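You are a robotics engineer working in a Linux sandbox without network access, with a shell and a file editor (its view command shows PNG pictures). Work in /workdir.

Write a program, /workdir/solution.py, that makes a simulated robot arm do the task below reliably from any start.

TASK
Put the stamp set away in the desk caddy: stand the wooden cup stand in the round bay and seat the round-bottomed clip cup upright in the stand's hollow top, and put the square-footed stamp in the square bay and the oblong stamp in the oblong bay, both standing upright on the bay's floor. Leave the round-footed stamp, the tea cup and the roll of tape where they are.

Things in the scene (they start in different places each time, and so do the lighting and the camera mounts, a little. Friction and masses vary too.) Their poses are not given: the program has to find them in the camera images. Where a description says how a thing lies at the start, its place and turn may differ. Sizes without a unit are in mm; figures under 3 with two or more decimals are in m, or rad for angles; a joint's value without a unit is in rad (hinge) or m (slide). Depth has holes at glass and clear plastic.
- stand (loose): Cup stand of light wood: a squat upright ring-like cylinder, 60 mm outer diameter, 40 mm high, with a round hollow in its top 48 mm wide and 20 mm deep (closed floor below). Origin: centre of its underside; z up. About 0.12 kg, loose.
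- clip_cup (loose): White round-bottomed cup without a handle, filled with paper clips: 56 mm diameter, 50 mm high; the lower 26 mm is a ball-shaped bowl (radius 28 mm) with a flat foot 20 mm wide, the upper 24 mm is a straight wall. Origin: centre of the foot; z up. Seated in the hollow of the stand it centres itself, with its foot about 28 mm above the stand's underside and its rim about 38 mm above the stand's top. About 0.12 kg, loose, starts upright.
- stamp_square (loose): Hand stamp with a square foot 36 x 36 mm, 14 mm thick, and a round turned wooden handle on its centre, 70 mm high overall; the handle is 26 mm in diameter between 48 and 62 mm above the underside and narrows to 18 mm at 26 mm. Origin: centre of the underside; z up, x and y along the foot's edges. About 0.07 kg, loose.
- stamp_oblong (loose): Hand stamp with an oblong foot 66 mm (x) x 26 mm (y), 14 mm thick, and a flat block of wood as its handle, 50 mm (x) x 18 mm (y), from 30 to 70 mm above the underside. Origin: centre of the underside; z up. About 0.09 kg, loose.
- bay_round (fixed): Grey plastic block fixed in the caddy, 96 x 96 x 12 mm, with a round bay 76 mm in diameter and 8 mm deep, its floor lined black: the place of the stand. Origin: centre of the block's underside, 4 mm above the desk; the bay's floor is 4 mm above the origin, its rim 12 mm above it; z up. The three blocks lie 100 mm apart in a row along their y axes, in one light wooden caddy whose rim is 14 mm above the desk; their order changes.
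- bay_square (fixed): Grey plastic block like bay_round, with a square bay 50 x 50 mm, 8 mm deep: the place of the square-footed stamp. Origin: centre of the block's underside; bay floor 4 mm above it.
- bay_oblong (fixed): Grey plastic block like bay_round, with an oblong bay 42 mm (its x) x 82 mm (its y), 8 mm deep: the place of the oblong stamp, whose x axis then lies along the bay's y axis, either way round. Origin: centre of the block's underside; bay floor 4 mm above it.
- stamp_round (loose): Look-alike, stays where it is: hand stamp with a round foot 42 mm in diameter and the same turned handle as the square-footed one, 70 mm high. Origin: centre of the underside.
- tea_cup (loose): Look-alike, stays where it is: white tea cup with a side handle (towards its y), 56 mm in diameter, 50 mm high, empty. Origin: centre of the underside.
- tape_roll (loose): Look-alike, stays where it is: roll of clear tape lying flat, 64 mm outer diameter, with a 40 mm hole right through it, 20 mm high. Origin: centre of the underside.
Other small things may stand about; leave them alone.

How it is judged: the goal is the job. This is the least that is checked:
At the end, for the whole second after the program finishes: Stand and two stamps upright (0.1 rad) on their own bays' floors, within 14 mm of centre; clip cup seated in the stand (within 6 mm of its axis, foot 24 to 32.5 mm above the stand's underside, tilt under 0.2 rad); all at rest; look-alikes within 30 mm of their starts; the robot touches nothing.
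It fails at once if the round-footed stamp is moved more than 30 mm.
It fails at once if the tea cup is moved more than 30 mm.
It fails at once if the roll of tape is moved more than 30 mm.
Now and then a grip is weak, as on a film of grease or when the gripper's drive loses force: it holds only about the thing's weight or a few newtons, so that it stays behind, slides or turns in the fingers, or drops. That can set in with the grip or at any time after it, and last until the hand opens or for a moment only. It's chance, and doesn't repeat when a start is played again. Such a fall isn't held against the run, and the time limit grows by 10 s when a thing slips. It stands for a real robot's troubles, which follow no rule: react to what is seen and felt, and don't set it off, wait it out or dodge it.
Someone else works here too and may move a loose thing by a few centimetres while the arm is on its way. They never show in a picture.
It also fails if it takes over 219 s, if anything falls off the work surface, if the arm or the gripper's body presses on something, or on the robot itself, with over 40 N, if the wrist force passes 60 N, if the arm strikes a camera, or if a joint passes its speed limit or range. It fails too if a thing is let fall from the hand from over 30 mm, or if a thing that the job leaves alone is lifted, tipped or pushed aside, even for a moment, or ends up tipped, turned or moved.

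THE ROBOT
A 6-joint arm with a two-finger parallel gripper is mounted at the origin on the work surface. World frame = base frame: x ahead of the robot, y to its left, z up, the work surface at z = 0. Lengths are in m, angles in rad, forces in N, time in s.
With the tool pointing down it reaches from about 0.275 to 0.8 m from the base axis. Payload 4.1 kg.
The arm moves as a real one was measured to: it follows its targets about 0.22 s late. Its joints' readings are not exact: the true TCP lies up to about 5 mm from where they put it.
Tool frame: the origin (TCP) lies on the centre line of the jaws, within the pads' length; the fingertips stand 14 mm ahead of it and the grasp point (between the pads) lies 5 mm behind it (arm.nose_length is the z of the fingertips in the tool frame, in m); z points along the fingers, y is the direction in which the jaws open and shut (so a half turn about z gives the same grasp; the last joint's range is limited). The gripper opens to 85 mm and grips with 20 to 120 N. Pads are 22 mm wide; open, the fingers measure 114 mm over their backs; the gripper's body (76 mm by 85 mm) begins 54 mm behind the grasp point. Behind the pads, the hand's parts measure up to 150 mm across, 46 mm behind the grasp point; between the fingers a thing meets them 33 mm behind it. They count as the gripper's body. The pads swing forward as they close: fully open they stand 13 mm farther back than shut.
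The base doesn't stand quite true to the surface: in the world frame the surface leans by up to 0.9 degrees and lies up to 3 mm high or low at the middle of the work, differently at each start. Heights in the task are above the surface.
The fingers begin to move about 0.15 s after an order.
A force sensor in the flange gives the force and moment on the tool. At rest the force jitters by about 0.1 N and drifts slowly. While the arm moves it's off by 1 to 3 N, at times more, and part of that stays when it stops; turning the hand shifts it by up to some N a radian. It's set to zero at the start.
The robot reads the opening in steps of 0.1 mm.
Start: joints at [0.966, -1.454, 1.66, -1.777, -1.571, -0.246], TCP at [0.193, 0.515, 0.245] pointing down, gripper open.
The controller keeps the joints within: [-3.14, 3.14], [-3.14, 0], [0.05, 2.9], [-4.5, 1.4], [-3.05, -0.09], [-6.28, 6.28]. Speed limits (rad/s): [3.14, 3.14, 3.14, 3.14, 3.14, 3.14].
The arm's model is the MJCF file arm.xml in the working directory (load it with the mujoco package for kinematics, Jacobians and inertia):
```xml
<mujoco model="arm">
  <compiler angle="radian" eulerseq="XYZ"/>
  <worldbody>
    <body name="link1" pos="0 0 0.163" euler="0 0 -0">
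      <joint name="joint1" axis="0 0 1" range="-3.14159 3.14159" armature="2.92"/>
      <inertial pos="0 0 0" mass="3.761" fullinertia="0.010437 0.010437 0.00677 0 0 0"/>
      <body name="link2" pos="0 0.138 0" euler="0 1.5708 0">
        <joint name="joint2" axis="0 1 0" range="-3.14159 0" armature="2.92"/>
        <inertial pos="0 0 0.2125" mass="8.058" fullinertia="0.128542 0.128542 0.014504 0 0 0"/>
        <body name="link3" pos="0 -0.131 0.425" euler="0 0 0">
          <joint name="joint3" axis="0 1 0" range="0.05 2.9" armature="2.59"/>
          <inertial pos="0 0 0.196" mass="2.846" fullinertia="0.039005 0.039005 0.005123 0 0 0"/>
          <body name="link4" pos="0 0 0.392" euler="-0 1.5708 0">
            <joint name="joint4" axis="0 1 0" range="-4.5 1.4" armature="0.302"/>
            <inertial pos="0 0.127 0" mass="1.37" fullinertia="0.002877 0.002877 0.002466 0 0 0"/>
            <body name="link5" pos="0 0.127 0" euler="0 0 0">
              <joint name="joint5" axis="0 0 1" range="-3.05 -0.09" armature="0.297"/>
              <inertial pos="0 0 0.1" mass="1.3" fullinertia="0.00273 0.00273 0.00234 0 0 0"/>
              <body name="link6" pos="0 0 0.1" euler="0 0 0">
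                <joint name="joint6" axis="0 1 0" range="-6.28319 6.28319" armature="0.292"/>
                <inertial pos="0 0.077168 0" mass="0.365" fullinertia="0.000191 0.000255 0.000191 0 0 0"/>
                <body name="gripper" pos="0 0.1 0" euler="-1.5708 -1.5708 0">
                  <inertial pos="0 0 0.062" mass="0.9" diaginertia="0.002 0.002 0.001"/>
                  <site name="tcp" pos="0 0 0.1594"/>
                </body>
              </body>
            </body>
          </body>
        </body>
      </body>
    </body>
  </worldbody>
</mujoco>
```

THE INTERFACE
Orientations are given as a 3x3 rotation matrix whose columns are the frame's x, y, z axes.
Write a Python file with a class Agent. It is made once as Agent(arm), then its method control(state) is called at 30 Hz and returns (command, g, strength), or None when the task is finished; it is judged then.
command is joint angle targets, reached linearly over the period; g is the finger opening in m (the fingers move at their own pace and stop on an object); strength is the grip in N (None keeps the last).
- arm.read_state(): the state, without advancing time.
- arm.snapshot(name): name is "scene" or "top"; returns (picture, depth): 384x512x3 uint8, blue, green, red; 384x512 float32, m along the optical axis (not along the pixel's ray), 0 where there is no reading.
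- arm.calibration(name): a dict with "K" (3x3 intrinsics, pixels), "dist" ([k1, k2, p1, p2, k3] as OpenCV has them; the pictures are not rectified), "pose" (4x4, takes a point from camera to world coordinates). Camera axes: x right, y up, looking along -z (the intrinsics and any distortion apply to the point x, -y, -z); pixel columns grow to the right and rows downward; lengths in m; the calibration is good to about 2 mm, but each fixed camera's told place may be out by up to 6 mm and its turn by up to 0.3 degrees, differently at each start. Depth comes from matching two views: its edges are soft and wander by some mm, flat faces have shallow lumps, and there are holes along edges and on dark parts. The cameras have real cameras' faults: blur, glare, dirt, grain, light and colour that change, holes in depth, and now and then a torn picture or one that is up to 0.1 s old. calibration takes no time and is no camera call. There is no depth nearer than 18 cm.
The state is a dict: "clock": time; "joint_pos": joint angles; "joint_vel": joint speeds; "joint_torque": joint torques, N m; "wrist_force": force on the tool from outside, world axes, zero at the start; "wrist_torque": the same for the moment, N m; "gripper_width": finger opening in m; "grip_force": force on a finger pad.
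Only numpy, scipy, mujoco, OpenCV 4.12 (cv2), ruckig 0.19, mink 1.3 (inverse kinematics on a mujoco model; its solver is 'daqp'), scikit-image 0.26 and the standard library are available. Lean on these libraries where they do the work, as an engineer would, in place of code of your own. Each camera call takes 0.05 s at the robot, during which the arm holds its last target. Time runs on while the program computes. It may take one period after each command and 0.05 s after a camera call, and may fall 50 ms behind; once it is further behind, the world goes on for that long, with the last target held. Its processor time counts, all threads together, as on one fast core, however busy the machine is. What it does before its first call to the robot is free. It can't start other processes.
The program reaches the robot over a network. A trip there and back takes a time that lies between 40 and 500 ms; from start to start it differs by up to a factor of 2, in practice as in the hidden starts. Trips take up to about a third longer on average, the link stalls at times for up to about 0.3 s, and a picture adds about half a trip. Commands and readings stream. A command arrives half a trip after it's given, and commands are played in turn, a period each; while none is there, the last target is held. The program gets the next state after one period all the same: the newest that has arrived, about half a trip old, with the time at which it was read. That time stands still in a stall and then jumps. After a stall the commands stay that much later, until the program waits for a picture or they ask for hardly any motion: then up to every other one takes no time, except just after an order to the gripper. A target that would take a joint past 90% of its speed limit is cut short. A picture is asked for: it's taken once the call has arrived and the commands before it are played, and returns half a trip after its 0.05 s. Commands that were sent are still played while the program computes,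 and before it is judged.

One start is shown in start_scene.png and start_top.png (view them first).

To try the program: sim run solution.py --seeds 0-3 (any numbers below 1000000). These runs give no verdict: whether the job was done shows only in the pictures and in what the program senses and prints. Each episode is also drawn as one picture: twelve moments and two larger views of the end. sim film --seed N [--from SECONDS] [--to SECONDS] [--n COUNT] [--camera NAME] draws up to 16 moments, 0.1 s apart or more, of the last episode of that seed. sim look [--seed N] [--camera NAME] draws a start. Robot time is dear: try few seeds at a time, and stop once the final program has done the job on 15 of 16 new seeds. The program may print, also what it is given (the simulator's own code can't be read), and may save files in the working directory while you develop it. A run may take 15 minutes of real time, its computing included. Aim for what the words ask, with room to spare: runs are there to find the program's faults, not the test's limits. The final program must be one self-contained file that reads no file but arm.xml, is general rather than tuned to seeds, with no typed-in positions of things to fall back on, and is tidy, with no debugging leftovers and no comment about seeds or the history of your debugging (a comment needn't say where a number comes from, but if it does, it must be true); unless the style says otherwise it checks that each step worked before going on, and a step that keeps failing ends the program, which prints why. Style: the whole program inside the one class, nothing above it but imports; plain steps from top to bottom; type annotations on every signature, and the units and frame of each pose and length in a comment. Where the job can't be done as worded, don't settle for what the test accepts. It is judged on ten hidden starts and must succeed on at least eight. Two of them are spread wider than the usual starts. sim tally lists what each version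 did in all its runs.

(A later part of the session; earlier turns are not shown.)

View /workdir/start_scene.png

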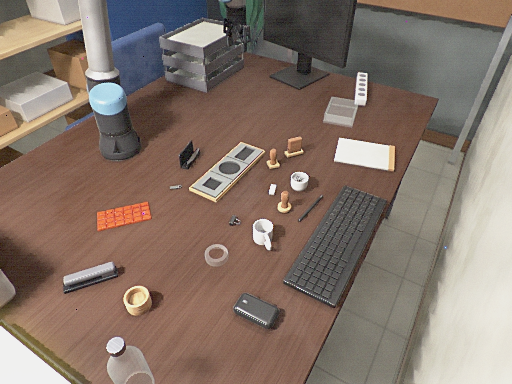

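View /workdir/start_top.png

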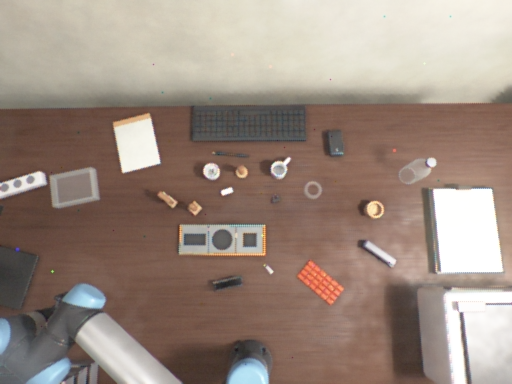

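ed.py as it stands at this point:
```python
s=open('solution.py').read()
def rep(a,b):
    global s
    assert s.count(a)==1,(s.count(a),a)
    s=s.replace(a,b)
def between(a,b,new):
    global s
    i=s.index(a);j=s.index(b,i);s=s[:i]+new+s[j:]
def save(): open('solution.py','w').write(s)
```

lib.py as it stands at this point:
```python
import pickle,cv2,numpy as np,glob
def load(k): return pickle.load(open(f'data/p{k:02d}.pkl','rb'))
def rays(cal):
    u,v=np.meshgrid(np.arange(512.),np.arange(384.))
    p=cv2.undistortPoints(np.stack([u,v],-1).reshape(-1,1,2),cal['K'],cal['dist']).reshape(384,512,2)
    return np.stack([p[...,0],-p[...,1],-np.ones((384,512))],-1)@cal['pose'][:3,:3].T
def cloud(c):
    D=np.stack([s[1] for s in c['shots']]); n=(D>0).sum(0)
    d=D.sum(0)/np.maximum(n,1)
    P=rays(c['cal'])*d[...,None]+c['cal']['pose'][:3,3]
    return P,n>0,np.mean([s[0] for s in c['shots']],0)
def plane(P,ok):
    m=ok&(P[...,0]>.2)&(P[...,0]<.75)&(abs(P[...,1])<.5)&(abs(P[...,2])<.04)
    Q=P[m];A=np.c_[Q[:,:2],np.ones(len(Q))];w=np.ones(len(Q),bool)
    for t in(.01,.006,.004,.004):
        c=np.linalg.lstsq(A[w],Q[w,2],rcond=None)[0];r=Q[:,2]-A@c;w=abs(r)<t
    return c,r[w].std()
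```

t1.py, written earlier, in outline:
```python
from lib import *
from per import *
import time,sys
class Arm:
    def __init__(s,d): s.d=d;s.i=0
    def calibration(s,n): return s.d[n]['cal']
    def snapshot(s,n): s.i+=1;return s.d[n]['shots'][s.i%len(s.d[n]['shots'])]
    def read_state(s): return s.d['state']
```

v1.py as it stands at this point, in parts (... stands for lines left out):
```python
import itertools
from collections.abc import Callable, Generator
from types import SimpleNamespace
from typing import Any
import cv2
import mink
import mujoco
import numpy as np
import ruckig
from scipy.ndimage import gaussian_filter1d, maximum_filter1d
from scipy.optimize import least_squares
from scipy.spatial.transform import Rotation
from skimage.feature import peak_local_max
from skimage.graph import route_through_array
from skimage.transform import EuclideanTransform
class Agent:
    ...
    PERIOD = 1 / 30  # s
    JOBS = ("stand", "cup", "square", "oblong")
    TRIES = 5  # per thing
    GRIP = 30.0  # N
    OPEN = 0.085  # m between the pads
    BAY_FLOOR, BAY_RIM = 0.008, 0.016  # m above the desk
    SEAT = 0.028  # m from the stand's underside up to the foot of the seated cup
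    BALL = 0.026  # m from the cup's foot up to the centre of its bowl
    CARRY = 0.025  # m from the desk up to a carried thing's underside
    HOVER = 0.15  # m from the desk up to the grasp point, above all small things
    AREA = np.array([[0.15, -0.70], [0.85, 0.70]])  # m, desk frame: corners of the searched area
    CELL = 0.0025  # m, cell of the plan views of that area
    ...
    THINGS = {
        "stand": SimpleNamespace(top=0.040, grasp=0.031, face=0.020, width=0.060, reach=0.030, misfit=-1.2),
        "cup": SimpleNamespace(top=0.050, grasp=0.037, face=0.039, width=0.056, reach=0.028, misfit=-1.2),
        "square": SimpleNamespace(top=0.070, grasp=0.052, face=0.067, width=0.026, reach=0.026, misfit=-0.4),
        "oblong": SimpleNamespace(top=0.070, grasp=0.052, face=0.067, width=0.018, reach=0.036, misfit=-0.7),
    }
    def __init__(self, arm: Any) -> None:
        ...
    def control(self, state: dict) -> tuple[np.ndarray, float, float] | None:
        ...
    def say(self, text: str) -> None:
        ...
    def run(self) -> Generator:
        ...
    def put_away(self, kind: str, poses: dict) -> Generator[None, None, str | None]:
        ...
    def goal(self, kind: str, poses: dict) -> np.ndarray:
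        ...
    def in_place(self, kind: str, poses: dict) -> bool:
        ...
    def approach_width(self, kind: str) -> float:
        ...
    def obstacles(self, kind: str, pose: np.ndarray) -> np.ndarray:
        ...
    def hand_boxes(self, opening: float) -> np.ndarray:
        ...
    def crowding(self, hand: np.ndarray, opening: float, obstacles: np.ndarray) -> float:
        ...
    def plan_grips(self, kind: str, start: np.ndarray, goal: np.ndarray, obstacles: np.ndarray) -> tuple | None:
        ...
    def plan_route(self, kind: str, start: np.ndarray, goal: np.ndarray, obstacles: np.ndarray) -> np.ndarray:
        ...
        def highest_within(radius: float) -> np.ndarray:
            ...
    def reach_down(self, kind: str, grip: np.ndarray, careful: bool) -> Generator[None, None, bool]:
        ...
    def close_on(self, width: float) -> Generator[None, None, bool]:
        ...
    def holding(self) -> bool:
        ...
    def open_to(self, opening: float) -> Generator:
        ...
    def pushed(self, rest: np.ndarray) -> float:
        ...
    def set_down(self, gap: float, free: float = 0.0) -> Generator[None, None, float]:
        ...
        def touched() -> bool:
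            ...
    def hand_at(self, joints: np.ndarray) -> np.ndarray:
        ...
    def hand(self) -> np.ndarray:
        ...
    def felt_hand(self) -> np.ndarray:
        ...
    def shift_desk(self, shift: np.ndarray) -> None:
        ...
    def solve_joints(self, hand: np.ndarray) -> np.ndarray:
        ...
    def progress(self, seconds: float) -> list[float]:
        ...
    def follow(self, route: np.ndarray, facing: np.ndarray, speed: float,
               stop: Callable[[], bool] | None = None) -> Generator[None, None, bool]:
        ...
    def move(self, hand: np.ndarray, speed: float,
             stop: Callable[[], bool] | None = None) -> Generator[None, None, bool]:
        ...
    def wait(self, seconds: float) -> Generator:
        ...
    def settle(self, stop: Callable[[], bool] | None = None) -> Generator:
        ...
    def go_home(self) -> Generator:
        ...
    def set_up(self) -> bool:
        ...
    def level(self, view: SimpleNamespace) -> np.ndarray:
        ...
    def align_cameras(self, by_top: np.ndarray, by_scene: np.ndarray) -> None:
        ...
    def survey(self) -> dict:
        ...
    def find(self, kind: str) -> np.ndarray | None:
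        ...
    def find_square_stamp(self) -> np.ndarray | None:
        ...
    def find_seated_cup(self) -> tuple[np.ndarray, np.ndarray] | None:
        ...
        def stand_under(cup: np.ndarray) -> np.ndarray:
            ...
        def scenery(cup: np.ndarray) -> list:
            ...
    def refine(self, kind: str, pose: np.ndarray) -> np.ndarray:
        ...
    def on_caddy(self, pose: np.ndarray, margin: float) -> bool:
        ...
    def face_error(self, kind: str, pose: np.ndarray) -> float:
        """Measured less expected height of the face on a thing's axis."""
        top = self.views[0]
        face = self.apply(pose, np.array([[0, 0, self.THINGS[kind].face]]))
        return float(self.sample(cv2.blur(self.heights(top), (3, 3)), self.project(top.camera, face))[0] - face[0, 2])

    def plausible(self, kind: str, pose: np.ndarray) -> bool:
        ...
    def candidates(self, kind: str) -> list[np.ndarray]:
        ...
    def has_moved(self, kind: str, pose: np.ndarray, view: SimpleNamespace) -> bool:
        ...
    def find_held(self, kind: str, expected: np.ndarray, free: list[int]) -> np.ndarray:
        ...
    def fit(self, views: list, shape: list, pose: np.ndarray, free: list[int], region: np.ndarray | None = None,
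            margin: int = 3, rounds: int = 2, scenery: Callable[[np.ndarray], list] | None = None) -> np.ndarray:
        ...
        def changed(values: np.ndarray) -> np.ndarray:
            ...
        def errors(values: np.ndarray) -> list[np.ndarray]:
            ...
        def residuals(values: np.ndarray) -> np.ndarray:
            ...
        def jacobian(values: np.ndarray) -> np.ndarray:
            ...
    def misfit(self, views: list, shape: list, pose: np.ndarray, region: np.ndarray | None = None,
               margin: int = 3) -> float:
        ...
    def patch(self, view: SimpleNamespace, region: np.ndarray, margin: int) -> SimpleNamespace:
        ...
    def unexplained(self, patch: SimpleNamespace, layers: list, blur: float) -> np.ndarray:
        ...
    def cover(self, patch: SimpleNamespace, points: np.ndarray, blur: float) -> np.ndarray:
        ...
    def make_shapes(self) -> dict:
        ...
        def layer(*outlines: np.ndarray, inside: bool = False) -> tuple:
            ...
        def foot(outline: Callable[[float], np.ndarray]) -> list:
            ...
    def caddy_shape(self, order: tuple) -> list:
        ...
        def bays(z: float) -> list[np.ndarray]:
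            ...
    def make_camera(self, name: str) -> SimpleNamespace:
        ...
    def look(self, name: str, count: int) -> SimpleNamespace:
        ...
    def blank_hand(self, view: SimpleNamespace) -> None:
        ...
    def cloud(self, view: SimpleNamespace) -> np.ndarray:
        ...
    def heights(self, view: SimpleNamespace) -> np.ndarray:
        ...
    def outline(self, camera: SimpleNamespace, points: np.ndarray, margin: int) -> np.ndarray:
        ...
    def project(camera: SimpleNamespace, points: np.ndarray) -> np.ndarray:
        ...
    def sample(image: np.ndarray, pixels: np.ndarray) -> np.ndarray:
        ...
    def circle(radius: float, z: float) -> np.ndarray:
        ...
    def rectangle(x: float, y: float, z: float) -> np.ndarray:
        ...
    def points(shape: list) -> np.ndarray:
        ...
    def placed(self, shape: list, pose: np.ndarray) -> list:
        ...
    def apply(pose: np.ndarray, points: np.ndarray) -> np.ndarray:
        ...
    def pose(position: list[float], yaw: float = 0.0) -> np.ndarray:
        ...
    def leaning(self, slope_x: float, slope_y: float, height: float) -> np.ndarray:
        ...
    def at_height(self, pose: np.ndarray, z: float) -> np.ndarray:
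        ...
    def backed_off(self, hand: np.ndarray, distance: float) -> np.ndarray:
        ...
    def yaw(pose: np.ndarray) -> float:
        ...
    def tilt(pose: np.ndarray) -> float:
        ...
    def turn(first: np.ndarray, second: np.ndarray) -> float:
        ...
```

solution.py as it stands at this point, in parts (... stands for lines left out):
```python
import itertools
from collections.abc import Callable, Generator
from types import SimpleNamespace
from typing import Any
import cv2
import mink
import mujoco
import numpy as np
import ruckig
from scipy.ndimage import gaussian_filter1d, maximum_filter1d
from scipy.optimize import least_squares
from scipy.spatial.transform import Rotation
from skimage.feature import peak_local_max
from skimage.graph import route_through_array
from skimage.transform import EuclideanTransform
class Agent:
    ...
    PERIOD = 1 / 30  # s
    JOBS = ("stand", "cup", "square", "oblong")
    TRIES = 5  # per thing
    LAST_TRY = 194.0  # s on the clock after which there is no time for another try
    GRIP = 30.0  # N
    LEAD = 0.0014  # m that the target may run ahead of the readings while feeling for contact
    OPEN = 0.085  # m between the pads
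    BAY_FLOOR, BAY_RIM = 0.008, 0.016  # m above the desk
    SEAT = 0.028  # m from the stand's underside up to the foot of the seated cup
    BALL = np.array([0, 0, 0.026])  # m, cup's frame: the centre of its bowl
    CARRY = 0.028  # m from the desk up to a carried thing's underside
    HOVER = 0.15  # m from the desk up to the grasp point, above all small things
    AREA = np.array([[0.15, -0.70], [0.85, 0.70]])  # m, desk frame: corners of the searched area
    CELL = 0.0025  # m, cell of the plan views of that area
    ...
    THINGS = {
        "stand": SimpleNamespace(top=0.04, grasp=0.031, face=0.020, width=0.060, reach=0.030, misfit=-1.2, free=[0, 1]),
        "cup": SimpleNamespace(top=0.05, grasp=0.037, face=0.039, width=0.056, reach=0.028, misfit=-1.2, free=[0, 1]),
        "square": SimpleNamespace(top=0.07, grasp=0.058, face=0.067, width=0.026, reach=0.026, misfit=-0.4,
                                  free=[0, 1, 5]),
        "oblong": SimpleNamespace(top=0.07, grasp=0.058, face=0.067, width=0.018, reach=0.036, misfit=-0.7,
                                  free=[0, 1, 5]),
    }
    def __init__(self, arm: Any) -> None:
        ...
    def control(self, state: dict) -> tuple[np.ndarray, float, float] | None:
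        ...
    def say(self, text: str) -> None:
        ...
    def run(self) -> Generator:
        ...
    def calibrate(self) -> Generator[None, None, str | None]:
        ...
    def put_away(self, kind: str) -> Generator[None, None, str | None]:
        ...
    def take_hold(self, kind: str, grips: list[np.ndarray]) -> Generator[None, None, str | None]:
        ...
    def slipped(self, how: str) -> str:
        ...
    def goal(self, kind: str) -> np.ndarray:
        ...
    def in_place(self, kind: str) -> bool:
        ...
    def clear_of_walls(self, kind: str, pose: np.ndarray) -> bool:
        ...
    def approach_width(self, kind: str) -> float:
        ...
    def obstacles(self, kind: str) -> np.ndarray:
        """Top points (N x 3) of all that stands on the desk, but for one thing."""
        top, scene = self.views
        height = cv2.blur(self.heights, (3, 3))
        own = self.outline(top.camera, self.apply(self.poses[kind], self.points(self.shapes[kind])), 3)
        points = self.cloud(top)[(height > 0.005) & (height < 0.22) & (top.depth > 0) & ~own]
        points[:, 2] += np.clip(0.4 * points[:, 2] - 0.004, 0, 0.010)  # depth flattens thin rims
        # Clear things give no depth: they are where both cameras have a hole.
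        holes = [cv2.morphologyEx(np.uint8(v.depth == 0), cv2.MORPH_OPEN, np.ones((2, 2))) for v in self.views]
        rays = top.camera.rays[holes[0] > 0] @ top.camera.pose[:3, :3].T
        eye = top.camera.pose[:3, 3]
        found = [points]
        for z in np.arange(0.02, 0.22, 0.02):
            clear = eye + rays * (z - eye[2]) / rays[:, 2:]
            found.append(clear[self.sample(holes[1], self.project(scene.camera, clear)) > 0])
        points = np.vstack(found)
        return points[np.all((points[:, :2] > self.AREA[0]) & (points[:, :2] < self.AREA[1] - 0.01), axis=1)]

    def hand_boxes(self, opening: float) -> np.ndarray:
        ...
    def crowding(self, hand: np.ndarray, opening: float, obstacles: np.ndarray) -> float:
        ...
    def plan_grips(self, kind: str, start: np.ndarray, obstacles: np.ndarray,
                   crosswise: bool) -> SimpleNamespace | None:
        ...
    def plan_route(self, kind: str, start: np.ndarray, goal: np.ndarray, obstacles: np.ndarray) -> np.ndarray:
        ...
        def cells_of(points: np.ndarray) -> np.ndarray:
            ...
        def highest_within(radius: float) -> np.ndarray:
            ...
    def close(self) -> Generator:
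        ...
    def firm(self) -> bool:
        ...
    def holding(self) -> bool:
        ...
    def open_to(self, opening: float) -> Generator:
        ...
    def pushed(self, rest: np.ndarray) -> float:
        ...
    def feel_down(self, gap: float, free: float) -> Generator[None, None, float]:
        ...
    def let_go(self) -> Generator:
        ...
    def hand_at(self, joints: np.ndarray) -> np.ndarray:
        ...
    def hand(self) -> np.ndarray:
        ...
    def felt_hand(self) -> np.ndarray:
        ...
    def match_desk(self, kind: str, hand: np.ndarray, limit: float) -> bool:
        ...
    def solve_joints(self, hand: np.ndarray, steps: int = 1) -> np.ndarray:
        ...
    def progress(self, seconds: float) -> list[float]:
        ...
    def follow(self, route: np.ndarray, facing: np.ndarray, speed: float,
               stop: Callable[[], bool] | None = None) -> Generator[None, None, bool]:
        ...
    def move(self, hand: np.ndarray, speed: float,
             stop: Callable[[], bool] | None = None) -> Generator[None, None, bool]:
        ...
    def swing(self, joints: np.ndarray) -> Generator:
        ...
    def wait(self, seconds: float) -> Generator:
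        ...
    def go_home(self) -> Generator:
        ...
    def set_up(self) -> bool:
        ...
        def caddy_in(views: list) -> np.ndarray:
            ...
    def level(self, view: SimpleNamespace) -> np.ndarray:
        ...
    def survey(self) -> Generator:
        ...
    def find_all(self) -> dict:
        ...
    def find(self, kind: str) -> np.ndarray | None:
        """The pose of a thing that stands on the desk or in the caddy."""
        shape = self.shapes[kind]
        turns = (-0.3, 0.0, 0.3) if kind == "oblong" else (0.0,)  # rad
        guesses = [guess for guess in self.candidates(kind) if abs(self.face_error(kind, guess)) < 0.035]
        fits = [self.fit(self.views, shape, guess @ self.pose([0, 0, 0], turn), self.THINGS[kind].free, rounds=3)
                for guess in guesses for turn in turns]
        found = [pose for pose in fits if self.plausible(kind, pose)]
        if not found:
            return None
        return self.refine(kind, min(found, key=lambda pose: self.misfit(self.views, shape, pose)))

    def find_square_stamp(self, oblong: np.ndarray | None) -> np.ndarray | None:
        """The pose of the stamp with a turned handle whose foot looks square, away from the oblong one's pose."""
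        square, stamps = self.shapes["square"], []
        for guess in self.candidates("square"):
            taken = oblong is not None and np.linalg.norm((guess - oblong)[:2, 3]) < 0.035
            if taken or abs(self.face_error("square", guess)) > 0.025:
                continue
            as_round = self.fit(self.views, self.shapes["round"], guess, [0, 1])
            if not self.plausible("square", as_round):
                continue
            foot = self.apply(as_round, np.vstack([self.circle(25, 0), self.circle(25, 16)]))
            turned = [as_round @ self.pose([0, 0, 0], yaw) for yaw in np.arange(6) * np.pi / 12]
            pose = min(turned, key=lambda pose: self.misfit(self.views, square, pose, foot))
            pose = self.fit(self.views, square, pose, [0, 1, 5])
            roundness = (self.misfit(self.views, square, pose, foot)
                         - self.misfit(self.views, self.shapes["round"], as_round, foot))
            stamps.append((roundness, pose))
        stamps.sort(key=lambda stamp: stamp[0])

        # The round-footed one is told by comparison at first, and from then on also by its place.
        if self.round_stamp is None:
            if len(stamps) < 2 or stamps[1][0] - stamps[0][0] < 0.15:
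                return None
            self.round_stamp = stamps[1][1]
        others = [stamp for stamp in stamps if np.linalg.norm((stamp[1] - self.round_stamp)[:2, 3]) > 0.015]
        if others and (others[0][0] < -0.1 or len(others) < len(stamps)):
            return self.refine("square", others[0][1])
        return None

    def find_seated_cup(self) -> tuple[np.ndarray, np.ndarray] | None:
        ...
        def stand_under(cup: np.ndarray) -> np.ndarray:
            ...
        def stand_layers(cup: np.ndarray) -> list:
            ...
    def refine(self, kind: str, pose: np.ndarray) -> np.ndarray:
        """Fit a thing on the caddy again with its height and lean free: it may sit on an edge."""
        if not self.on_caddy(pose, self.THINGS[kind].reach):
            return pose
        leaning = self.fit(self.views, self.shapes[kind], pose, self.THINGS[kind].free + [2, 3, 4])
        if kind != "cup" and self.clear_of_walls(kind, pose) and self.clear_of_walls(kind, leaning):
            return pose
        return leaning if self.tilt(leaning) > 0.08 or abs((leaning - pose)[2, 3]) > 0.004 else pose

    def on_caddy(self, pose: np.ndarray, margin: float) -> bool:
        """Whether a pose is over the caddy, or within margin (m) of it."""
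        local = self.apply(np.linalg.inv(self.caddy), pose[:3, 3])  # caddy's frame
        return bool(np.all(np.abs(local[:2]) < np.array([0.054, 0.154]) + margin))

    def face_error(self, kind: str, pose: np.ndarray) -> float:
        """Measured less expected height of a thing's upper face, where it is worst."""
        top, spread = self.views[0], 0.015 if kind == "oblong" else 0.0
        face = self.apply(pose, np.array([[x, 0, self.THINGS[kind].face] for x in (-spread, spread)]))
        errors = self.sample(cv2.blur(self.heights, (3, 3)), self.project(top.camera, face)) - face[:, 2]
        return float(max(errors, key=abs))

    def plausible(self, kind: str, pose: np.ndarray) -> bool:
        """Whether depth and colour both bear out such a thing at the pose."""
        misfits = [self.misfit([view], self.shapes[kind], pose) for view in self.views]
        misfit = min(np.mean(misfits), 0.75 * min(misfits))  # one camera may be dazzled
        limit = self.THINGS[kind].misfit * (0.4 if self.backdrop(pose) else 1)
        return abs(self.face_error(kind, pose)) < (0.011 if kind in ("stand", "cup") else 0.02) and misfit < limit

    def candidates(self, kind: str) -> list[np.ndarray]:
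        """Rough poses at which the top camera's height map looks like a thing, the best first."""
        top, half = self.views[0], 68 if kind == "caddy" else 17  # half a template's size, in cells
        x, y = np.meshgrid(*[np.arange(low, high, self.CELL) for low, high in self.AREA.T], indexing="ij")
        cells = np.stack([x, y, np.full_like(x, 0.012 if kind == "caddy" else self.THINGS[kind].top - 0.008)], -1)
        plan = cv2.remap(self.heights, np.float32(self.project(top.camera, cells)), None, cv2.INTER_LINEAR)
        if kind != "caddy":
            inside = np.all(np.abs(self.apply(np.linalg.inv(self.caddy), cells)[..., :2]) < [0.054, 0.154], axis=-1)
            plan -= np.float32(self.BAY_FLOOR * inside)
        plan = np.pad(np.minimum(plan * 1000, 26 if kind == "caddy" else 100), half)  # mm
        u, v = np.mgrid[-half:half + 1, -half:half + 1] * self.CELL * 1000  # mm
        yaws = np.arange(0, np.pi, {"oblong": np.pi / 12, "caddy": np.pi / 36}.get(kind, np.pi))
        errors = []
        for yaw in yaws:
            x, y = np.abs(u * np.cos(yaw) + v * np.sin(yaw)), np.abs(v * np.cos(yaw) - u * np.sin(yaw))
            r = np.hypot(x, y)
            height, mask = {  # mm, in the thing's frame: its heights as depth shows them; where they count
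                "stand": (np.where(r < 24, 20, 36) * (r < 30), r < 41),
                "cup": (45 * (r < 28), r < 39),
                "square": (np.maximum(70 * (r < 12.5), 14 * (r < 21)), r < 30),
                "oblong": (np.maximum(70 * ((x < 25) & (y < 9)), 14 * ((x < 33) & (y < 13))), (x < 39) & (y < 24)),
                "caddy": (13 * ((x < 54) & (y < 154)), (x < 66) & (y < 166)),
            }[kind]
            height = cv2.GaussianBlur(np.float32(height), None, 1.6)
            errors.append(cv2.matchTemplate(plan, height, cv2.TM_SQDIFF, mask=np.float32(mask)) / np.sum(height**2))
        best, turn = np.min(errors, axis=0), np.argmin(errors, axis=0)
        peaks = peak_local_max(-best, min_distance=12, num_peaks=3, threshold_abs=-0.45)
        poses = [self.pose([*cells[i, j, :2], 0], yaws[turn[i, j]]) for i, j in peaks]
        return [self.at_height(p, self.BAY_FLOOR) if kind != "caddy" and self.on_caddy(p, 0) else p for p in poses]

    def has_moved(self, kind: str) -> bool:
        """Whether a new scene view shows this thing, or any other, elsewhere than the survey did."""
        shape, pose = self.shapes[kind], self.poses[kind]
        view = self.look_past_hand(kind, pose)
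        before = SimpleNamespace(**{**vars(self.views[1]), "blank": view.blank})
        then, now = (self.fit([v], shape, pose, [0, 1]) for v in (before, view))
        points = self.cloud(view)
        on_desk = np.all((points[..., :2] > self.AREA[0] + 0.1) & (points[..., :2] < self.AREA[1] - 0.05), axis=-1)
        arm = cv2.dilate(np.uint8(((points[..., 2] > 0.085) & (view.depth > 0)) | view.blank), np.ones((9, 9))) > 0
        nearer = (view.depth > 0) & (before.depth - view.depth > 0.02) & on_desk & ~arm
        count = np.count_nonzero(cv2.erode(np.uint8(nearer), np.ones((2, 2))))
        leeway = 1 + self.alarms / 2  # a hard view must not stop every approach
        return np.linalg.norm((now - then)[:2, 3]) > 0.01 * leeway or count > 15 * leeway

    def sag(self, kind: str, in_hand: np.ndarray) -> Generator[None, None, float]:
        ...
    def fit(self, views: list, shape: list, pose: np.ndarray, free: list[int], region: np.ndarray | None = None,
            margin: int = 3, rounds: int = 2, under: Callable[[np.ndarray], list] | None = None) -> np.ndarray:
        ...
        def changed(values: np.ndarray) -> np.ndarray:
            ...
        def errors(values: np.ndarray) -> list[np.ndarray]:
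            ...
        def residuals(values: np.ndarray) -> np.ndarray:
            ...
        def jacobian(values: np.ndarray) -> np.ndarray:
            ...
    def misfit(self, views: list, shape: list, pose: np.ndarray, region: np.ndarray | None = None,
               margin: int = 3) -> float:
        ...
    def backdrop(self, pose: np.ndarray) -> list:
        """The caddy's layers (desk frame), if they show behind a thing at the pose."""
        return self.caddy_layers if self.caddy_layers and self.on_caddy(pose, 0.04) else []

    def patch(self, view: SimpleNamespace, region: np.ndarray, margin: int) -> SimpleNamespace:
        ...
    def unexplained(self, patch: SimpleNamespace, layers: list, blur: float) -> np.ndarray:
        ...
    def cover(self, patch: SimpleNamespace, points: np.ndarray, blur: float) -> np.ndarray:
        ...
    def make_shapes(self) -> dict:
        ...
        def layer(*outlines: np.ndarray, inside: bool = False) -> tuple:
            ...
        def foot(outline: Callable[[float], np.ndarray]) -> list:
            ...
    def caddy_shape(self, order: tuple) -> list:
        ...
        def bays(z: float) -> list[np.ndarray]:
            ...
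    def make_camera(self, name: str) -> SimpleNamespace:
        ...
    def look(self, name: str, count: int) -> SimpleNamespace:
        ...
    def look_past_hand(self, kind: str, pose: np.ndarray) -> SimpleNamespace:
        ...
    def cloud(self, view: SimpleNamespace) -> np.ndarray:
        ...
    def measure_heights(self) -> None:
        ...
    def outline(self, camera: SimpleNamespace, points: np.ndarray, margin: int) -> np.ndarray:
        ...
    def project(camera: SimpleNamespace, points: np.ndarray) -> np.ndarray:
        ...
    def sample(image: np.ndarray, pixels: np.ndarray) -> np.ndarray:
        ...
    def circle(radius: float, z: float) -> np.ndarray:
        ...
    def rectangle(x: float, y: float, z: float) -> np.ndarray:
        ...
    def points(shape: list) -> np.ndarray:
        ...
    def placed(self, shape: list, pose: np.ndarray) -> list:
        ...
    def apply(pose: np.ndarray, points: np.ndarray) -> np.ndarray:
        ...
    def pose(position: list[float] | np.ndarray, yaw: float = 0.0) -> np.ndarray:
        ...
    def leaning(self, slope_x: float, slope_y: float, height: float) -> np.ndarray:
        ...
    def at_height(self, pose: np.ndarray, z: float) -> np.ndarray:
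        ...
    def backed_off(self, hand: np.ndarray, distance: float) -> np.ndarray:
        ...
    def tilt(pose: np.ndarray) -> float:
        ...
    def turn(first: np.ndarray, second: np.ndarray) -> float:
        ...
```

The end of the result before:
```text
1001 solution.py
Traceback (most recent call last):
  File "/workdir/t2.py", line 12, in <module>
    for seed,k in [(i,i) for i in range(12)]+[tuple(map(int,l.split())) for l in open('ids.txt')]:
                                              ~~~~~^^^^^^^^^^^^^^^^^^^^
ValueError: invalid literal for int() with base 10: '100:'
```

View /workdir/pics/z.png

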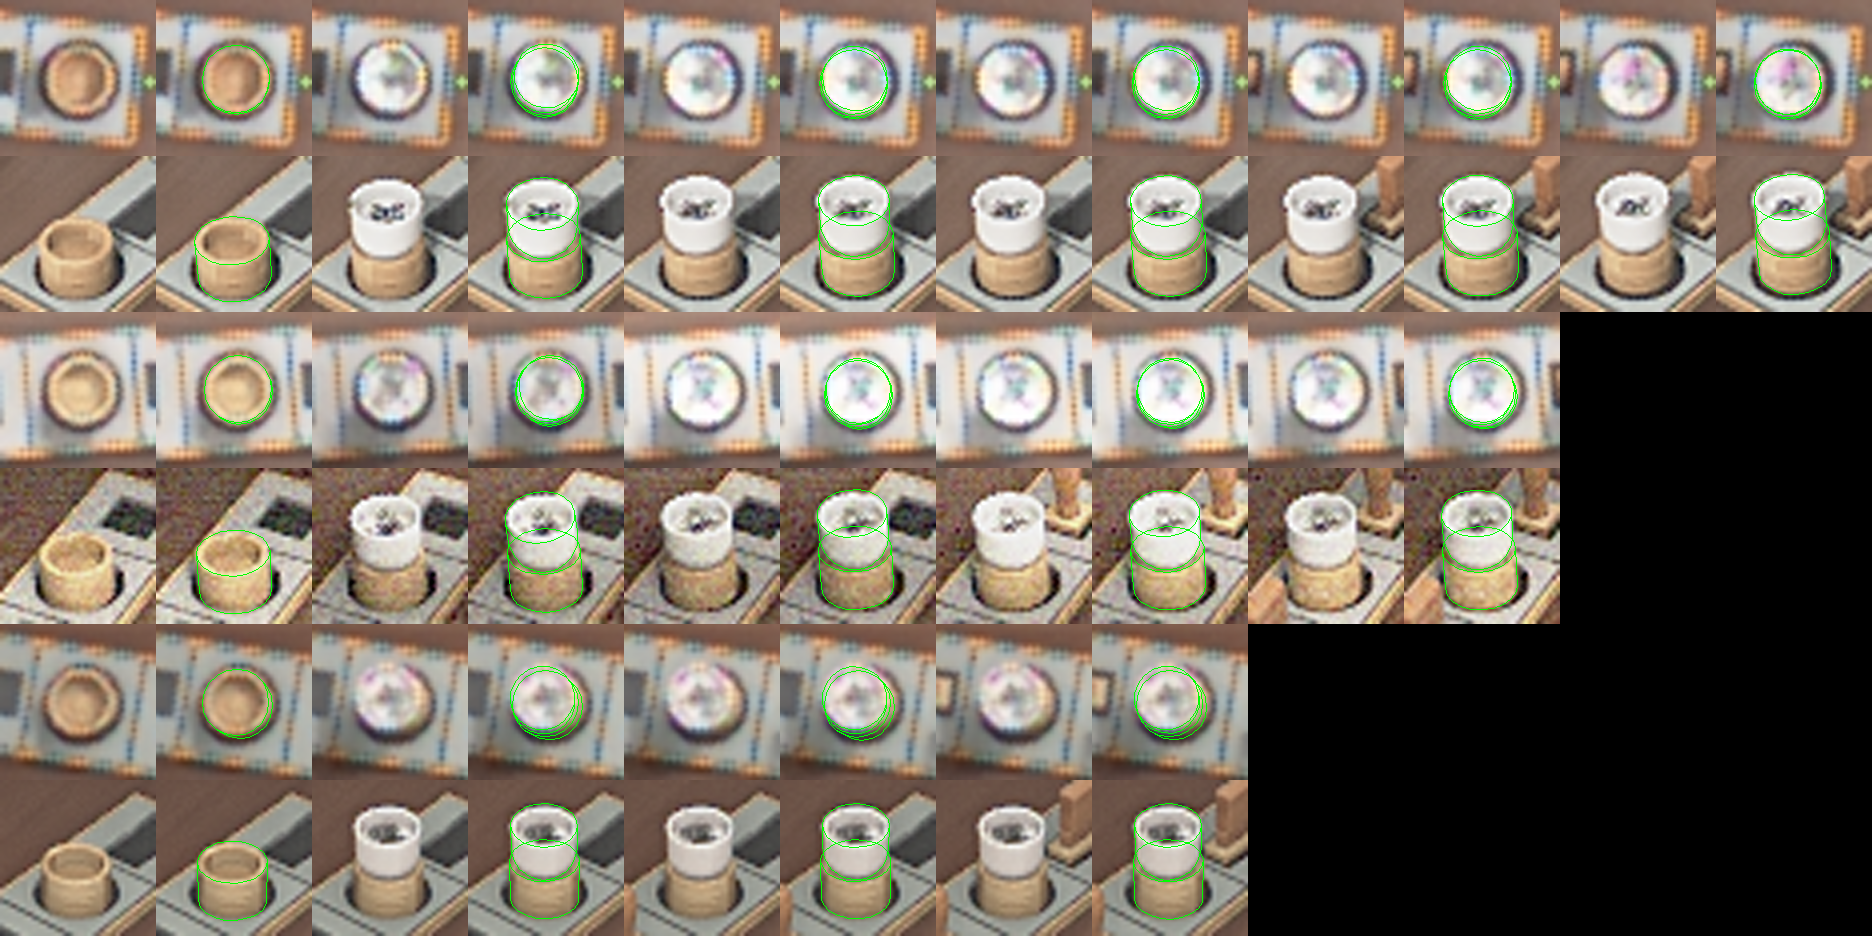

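```bash
cd /workdir; sed -i 's/://' ids.txt; export OMP_NUM_THREADS=1 OPENBLAS_NUM_THREADS=1; python t2.py
```

View /workdir/pics/z.png

```text
0 3.1 [ 0.42 -0.07]  st 0.53, 0.35 e -0 m-1.9 c0 z32| cu 0.56,-0.17 e  1 m-2.1 c0 z54| sq 0.46,-0.31 e -6 m-1.2 c0 z33| ob 0.62, 0.14 e -6 m-1.9 c2 z34|
1 2.8 [0.43 0.16]  st 0.56,-0.16 e  3 m-2.6 c1 z32| cu 0.50, 0.48 e -1 m-2.2 c0 z54| sq 0.66, 0.08 e -8 m-0.9 c0 z32| ob 0.62, 0.19 e-10 m-1.9 c1 z35|
2 2.7 [ 0.44 -0.09]  st 0.59, 0.15 e  2 m-2.0 c0 z35| cu 0.67,-0.17 e -1 m-2.2 c0 z54| sq 0.59, 0.03 e  1 m-1.0 c0 z35| ob 0.61,-0.27 e -5 m-2.0 c2 z34|
3 2.9 [ 0.47 -0.02]  st 0.57, 0.27 e -2 m-1.8 c0 z30| cu 0.68,-0.09 e -5 m-1.8 c1 z54| sq 0.59,-0.30 e-11 m-1.0 c0 z33| ob 0.58, 0.38 e -5 m-0.8 c1 z33|
4 3.1 [0.43 0.  ]  st 0.61, 0.33 e -3 m-2.0 c0 z28| cu 0.53, 0.22 e -2 m-2.0 c0 z54| sq 0.63, 0.15 e -2 m-1.2 c0 z33| ob 0.55,-0.21 e-15 m-1.5 c1 z33|
5 2.8 [ 0.45 -0.03]  st 0.59, 0.35 e -1 m-1.9 c0 z31| cu 0.62,-0.14 e  3 m-2.3 c0 z54| sq 0.65, 0.15 e -9 m-1.2 c0 z32| ob 0.53,-0.39 e -7 m-2.3 c2 z33|
6 2.9 [ 0.45 -0.12]  st 0.57, 0.05 e  1 m-2.1 c0 z32| cu 0.68,-0.23 e -5 m-2.3 c1 z54| sq 0.60, 0.24 e  1 m-1.6 c0 z37| ob 0.64,-0.15 e -3 m-2.0 c2 z46|
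7 2.5 [0.48 0.05]  st 0.61, 0.22 e -2 m-2.0 c0 z31| cu 0.65,-0.11 e -3 m-2.3 c0 z54| sq 0.54,-0.33 e-10 m-1.2 c0 z34| ob 0.46, 0.35 e-12 m-1.4 c1 z35|
8 2.9 [0.46 0.16]  st 0.60, 0.21 e -1 m-2.4 c0 z35| cu 0.65,-0.22 e -1 m-2.2 c0 z54| sq 0.53,-0.18 e -2 m-0.8 c0 z35| ob 0.55,-0.44 e -4 m-1.3 c1 z34|
9 3.0 [ 0.49 -0.04]  st 0.68,-0.06 e  2 m-1.9 c0 z31| cu 0.64,-0.32 e  1 m-2.3 c0 z54| sq 0.63, 0.06 e-13 m-1.4 c0 z32| ob 0.57, 0.19 e -2 m-1.2 c1 z31|
10 3.1 [ 0.42 -0.08]  st 0.62, 0.16 e -4 m-2.1 c0 z32| cu 0.57, 0.07 e  2 m-2.2 c0 z54| sq 0.52, 0.23 e -9 m-1.0 c0 z35| ob 0.59,-0.18 e -6 m-2.7 c2 z35|
11 3.0 [0.46 0.04]  st 0.56,-0.41 e -2 m-1.8 c0 z28| cu 0.56,-0.04 e -1 m-1.8 c0 z54| sq 0.53,-0.23 e -2 m-0.7 c1 z35| ob 0.59, 0.28 e -6 m-1.9 c1 z32|
100 3.0 [0.45 0.09]  st 0.62, 0.14 e -3 m-2.0 c0 z33| cu 0.62,-0.17 e  1 m-2.3 c0 z54| sq 0.57,-0.41 e -5 m-1.0 c1 z31| ob 0.57, 0.29 e-13 m-1.9 c1 z33|
101 2.4 [ 0.46 -0.12]  st 0.46, 0.46 e -3 m-2.4 c0 z144| cu 0.59, 0.02 e -4 m-2.2 c0 z139| sq 0.60,-0.23 e -3 m-1.0 c0 z33| ob 0.58, 0.18 e -6 m-2.3 c2 z37|
102 2.8 [ 0.46 -0.02]  st 0.70,-0.05 e -3 m-1.8 c0 z32| cu 0.62, 0.13 e  2 m-2.1 c0 z54| sq 0.55, 0.35 e -8 m-1.2 c0 z32| ob 0.54, 0.21 e -5 m-2.5 c2 z34|
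103 3.1 [ 0.46 -0.08]  st 0.57, 0.31 e  2 m-2.1 c0 z29| cu 0.61,-0.23 e  0 m-2.2 c0 z55| sq 0.47, 0.36 e -3 m-1.2 c0 z31| ob 0.56,-0.43 e -8 m-2.0 c2 z31|
104 3.2 [0.43 0.14]  st 0.62,-0.15 e  1 m-2.2 c0 z33| cu 0.68,-0.05 e  1 m-2.5 c0 z54| sq 0.64, 0.08 e -3 m-1.0 c0 z35| ob 0.62,-0.33 e -5 m-1.8 c1 z32|
105 2.8 [0.53 0.22]  st 0.69,-0.19 e  1 m-1.9 c0 z35| cu 0.56,-0.30 e -2 m-1.6 c0 z54| sq 0.63,-0.10 e-11 m-0.7 c0 z35| ob 0.57,-0.20 e-16 m-1.6 c2 z35|
106 3.1 [ 0.44 -0.02]  st 0.56, 0.24 e -0 m-2.2 c0 z29| cu 0.58,-0.26 e -2 m-2.3 c0 z54| sq 0.54, 0.35 e -2 m-1.1 c0 z32| ob 0.60,-0.05 e -6 m-1.6 c1 z35|
107 2.8 [0.51 0.  ]  st 0.56,-0.30 e -1 m-2.3 c1 z44| cu 0.65, 0.28 e -1 m-2.3 c0 z54| sq 0.68,-0.22 e -9 m-1.1 c0 z35| ob 0.68, 0.03 e -3 m-2.1 c1 z34|
108 2.9 [0.47 0.  ]  st 0.64,-0.09 e  5 m-2.3 c0 z32| cu 0.71,-0.01 e -4 m-2.2 c0 z54| sq 0.63,-0.24 e -6 m-1.6 c0 z32| ob 0.62, 0.33 e -9 m-1.8 c1 z34|
109 3.0 [0.46 0.19]  st 0.59, 0.16 e  2 m-2.5 c0 z32| cu 0.70, 0.14 e -2 m-2.3 c0 z54| sq 0.63, 0.08 e -7 m-1.1 c0 z33| ob 0.65,-0.20 e-12 m-1.5 c2 z33|
110 3.6 [ 0.56 -0.09]  st 0.52, 0.21 e -1 m-2.4 c0 z36| cu 0.67,-0.23 e -3 m-2.3 c0 z54| sq 0.48,-0.46 e -3 m-0.8 c1 z32| ob 0.65, 0.10 e -6 m-2.2 c1 z35|
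111 3.0 [ 0.48 -0.19]  st 0.53, 0.19 e  1 m-2.4 c1 z35| cu 0.60,-0.29 e -1 m-2.0 c0 z54| sq 0.56, 0.36 e  0 m-1.2 c1 z34| ob 0.71, 0.03 e-10 m-1.8 c2 z34|
112 2.9 [0.51 0.18]  st 0.63,-0.11 e  0 m-1.9 c0 z32| cu 0.70, 0.01 e  3 m-1.9 c0 z54| sq 0.63, 0.05 e -6 m-0.9 c0 z30| ob 0.63,-0.34 e-15 m-1.5 c2 z31|
113 3.1 [ 0.47 -0.11]  st 0.68,-0.15 e -1 m-2.2 c0 z32| cu 0.52,-0.33 e -2 m-2.2 c0 z54| sq 0.61,-0.24 e-10 m-0.8 c1 z33| ob 0.69, 0.20 e -8 m-2.1 c2 z33|
114 3.4 [0.42 0.03]  st 0.58, 0.09 e -3 m-2.1 c0 z33| cu 0.48, 0.27 e -1 m-2.0 c0 z54| sq 0.52,-0.40 e -7 m-1.7 c0 z31| ob 0.63,-0.30 e -7 m-1.9 c2 z33|
115 2.9 [ 0.43 -0.08]  st 0.71,-0.09 e  4 m-2.1 c0 z30| cu 0.71, 0.08 e -4 m-2.3 c0 z54| sq 0.60,-0.10 e -3 m-1.6 c0 z35| ob 0.57,-0.40 e-15 m-1.7 c1 z32|
116 2.8 [0.48 0.15]  st 0.52, 0.47 e -1 m-2.1 c0 z28| cu 0.66, 0.09 e -1 m-2.4 c0 z54| sq 0.70,-0.01 e  1 m-1.7 c0 z33| ob 0.62, 0.29 e -5 m-1.4 c1 z33|
117 2.5 [ 0.44 -0.13]  st 0.58,-0.13 e  4 m-2.0 c0 z30| cu 0.53, 0.30 e  3 m-2.7 c0 z54| sq 0.56, 0.06 e -3 m-1.2 c0 z32| ob 0.58, 0.41 e-10 m-2.2 c1 z35|
118 2.9 [0.43 0.09]  st 0.61, 0.05 e  2 m-1.7 c0 z146| cu 0.50,-0.36 e -1 m-2.2 c0 z140| sq 0.55, 0.30 e -0 m-1.1 c0 z33| ob 0.59,-0.26 e -4 m-2.1 c2 z35|
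119 2.8 [0.43 0.17]  st 0.65, 0.10 e -1 m-2.5 c0 z32| cu 0.55, 0.15 e  2 m-2.3 c0 z54| sq 0.57,-0.16 e -3 m-1.2 c0 z33| ob 0.58, 0.36 e -4 m-2.3 c1 z35|
120 2.5 [ 0.43 -0.13]  st 0.50,-0.37 e -4 m-2.2 c0 z36| cu 0.63, 0.32 e  1 m-2.5 c0 z54| sq 0.64, 0.05 e  1 m-0.9 c0 z31| ob 0.62,-0.18 e-12 m-1.8 c2 z31|
121 3.0 [ 0.42 -0.09]  st 0.56, 0.14 e  2 m-2.0 c0 z33| cu 0.51,-0.30 e  1 m-2.1 c0 z54| sq 0.60, 0.06 e -1 m-0.6 c0 z33| ob 0.56,-0.20 e-11 m-1.7 c2 z32|
122 3.0 [ 0.48 -0.06]  st 0.65, 0.06 e  2 m-2.1 c1 z32| cu 0.51, 0.35 e -3 m-2.1 c0 z54| sq 0.56, 0.15 e-11 m-1.3 c0 z36| ob 0.51,-0.37 e -8 m-1.9 c2 z34|
123 2.8 [ 0.43 -0.17]  st 0.65, 0.10 e -3 m-2.0 c0 z34| cu 0.59,-0.15 e -2 m-2.2 c0 z54| sq 0.50, 0.29 e -9 m-1.2 c0 z35| ob 0.66,-0.29 e-16 m-1.6 c2 z31|
124 3.1 [0.47 0.02]  st 0.61,-0.01 e -2 m-2.3 c0 z33| cu 0.57, 0.10 e -5 m-2.4 c0 z54| sq 0.61,-0.28 e -6 m-0.9 c0 z34| ob 0.60, 0.21 e -7 m-2.0 c1 z33|
125 3.1 [0.51 0.05]  st 0.56,-0.35 e -4 m-2.5 c0 z31| cu 0.61, 0.25 e  1 m-2.2 c0 z54| sq 0.53, 0.35 e -3 m-1.8 c0 z32| ob 0.57,-0.18 e -4 m-2.2 c2 z32|
126 2.8 [0.43 0.08]  st 0.61, 0.21 e  1 m-2.0 c0 z30| cu 0.59, 0.36 e -3 m-2.4 c0 z54| sq 0.55,-0.43 e -4 m-1.0 c0 z32| ob 0.68,-0.16 e -5 m-1.0 c0 z33|
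127 2.9 [0.56 0.04]  st 0.52, 0.26 e  2 m-2.5 c0 z32| cu 0.47,-0.34 e -4 m-2.3 c0 z54| sq 0.59, 0.42 e -4 m-1.1 c1 z35| ob 0.63,-0.30 e -8 m-1.8 c1 z34|
```

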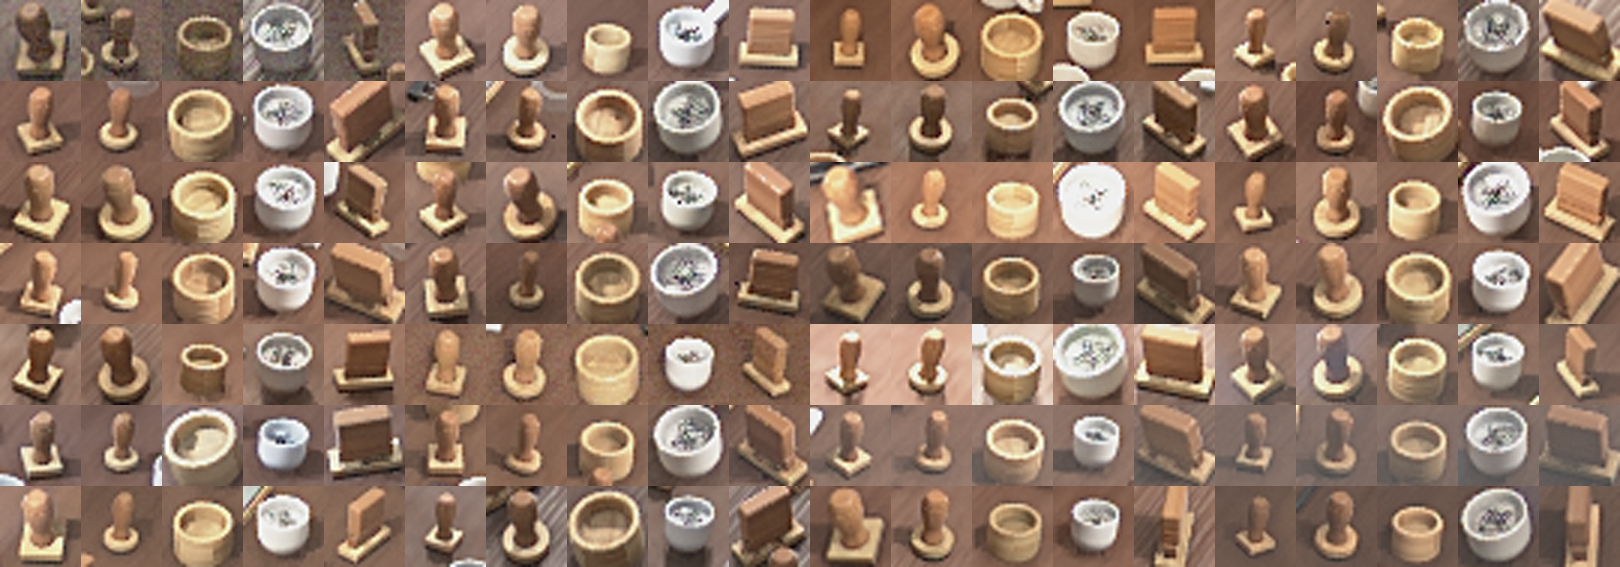

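```bash
cd /workdir; python - <<'E'
from ed import *
between("        # Clear things give no depth","        return points[np.all(",'''
        # Clear things give no depth. They reach up from the desk for as far as both cameras have a hole.
        holes = [cv2.morphologyEx(np.uint8(view.depth == 0), cv2.MORPH_OPEN, np.ones((2, 2))) for view in self.views]
        clear = self.plan_cells(0.01).reshape(-1, 3)
        clear = clear[~self.over_caddy(clear, 0.0)]  # its black floors may give no depth either
        for _ in range(11):
            for view, mask in zip(self.views, holes):
                clear = clear[self.sample(mask, self.project(view.camera, clear)) > 0]
            points = np.vstack([points, clear + [0, 0, 0.012]])
            clear = clear + [0, 0, 0.02]
''')
rep("        top, scene = self.views\n","        top = self.views[0]\n")
between("    def on_caddy","    def face_error",'''    def over_caddy(self, points: np.ndarray, margin: float) -> np.ndarray:
        """Whether each point is over the caddy, or within margin (m) of it."""
        local = self.apply(np.linalg.inv(self.caddy), points)  # caddy's frame
        return np.all(np.abs(local[..., :2]) < np.array([0.054, 0.154]) + margin, axis=-1)

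    def plan_cells(self, z: float) -> np.ndarray:
        """The grid of points that covers the searched area at height z (m)."""
        x, y = np.meshgrid(*[np.arange(low, high, self.CELL) for low, high in self.AREA.T], indexing="ij")
        return np.stack([x, y, np.full_like(x, z)], -1)

''')
rep("self.on_caddy(pose, self.THINGS[kind].reach)","self.over_caddy(pose[:3, 3], self.THINGS[kind].reach)")
rep("self.on_caddy(pose, 0.04)","self.over_caddy(pose[:3, 3], 0.04)")
between("        x, y = np.meshgrid(*[np.arange(low, high, self.CELL) for low, high in self.AREA.T], indexing=\"ij\")\n        cells","        plan = np.pad",'''        cells = self.plan_cells(0.012 if kind == "caddy" else self.THINGS[kind].top - 0.008)
        ground = np.zeros(cells.shape[:2]) if kind == "caddy" else self.BAY_FLOOR * self.over_caddy(cells, 0.0)  # m
        plan = cv2.remap(self.heights, np.float32(self.project(top.camera, cells)), None, cv2.INTER_LINEAR)
        plan -= ground
''')
between("        poses = [self.pose([*cells[i, j, :2], 0]","    def has_moved",'''        return [self.pose([*cells[i, j, :2], ground[i, j]], yaws[turn[i, j]]) for i, j in peaks]

''')
rep('''        return abs(self.face_error(kind, pose)) < (0.011 if kind in ("stand", "cup") else 0.02) and misfit < limit''','''        leeway = {"square": 0.021, "oblong": 0.027}.get(kind, 0.011)  # m; depth rounds off narrow tops
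        return abs(self.face_error(kind, pose)) < leeway and misfit < limit''')
rep("abs(self.face_error(kind, guess)) < 0.035","abs(self.face_error(kind, guess)) < 0.045")
rep('''abs(self.face_error("square", guess)) > 0.025''','''abs(self.face_error("square", guess)) > 0.03''')
save()
E
cat > t10.py <<'E'
from lib import *
from solution import Agent
from t1 import Arm
ids=dict(map(int,l.split()) for l in open('ids.txt'));o=[]
for seed in(101,118,110):
    d=load(ids[seed]);a=Agent(Arm(d));a.state=d['state'];a.joints=d['state']['joint_pos'];a.set_up()
    im=np.zeros((280,560,3),'u1');ob=a.obstacles('stand');ob=ob[np.argsort(ob[:,2])]
    px=lambda p:(int((0.7-p[1])*400),int((.85-p[0])*400))
    for p in ob: cv2.circle(im,px(p),1,cv2.applyColorMap(np.uint8([[min(255,p[2]*2000)]]),cv2.COLORMAP_TURBO)[0,0].tolist(),-1)
    for k,P in a.poses.items():
        r=a.plan_route(k,P[:3,3],a.goal(k)[:3,3],a.obstacles(k));cv2.polylines(im,[np.int32([px(p) for p in r])],False,(255,255,255));print(seed,k,r[:,2].max().round(3))
    v=a.views[0];c=v.colour.clip(0,255).astype('u1');c[v.depth==0]=(0,0,255);w=a.views[1];e=w.colour.clip(0,255).astype('u1');e[w.depth==0]=(0,0,255)
    o.append(np.hstack([im,c[80:360],e[80:360]]))
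cv2.imwrite('pics/z.png',np.vstack(o))
E
python t10.py
```

View /workdir/pics/z.png

```text
101 stand 0.031
101 cup 0.054
101 square 0.033
101 oblong 0.037
118 stand 0.031
118 cup 0.054
118 square 0.033
118 oblong 0.035
110 stand 0.036
110 cup 0.054
110 square 0.032
110 oblong 0.035
```

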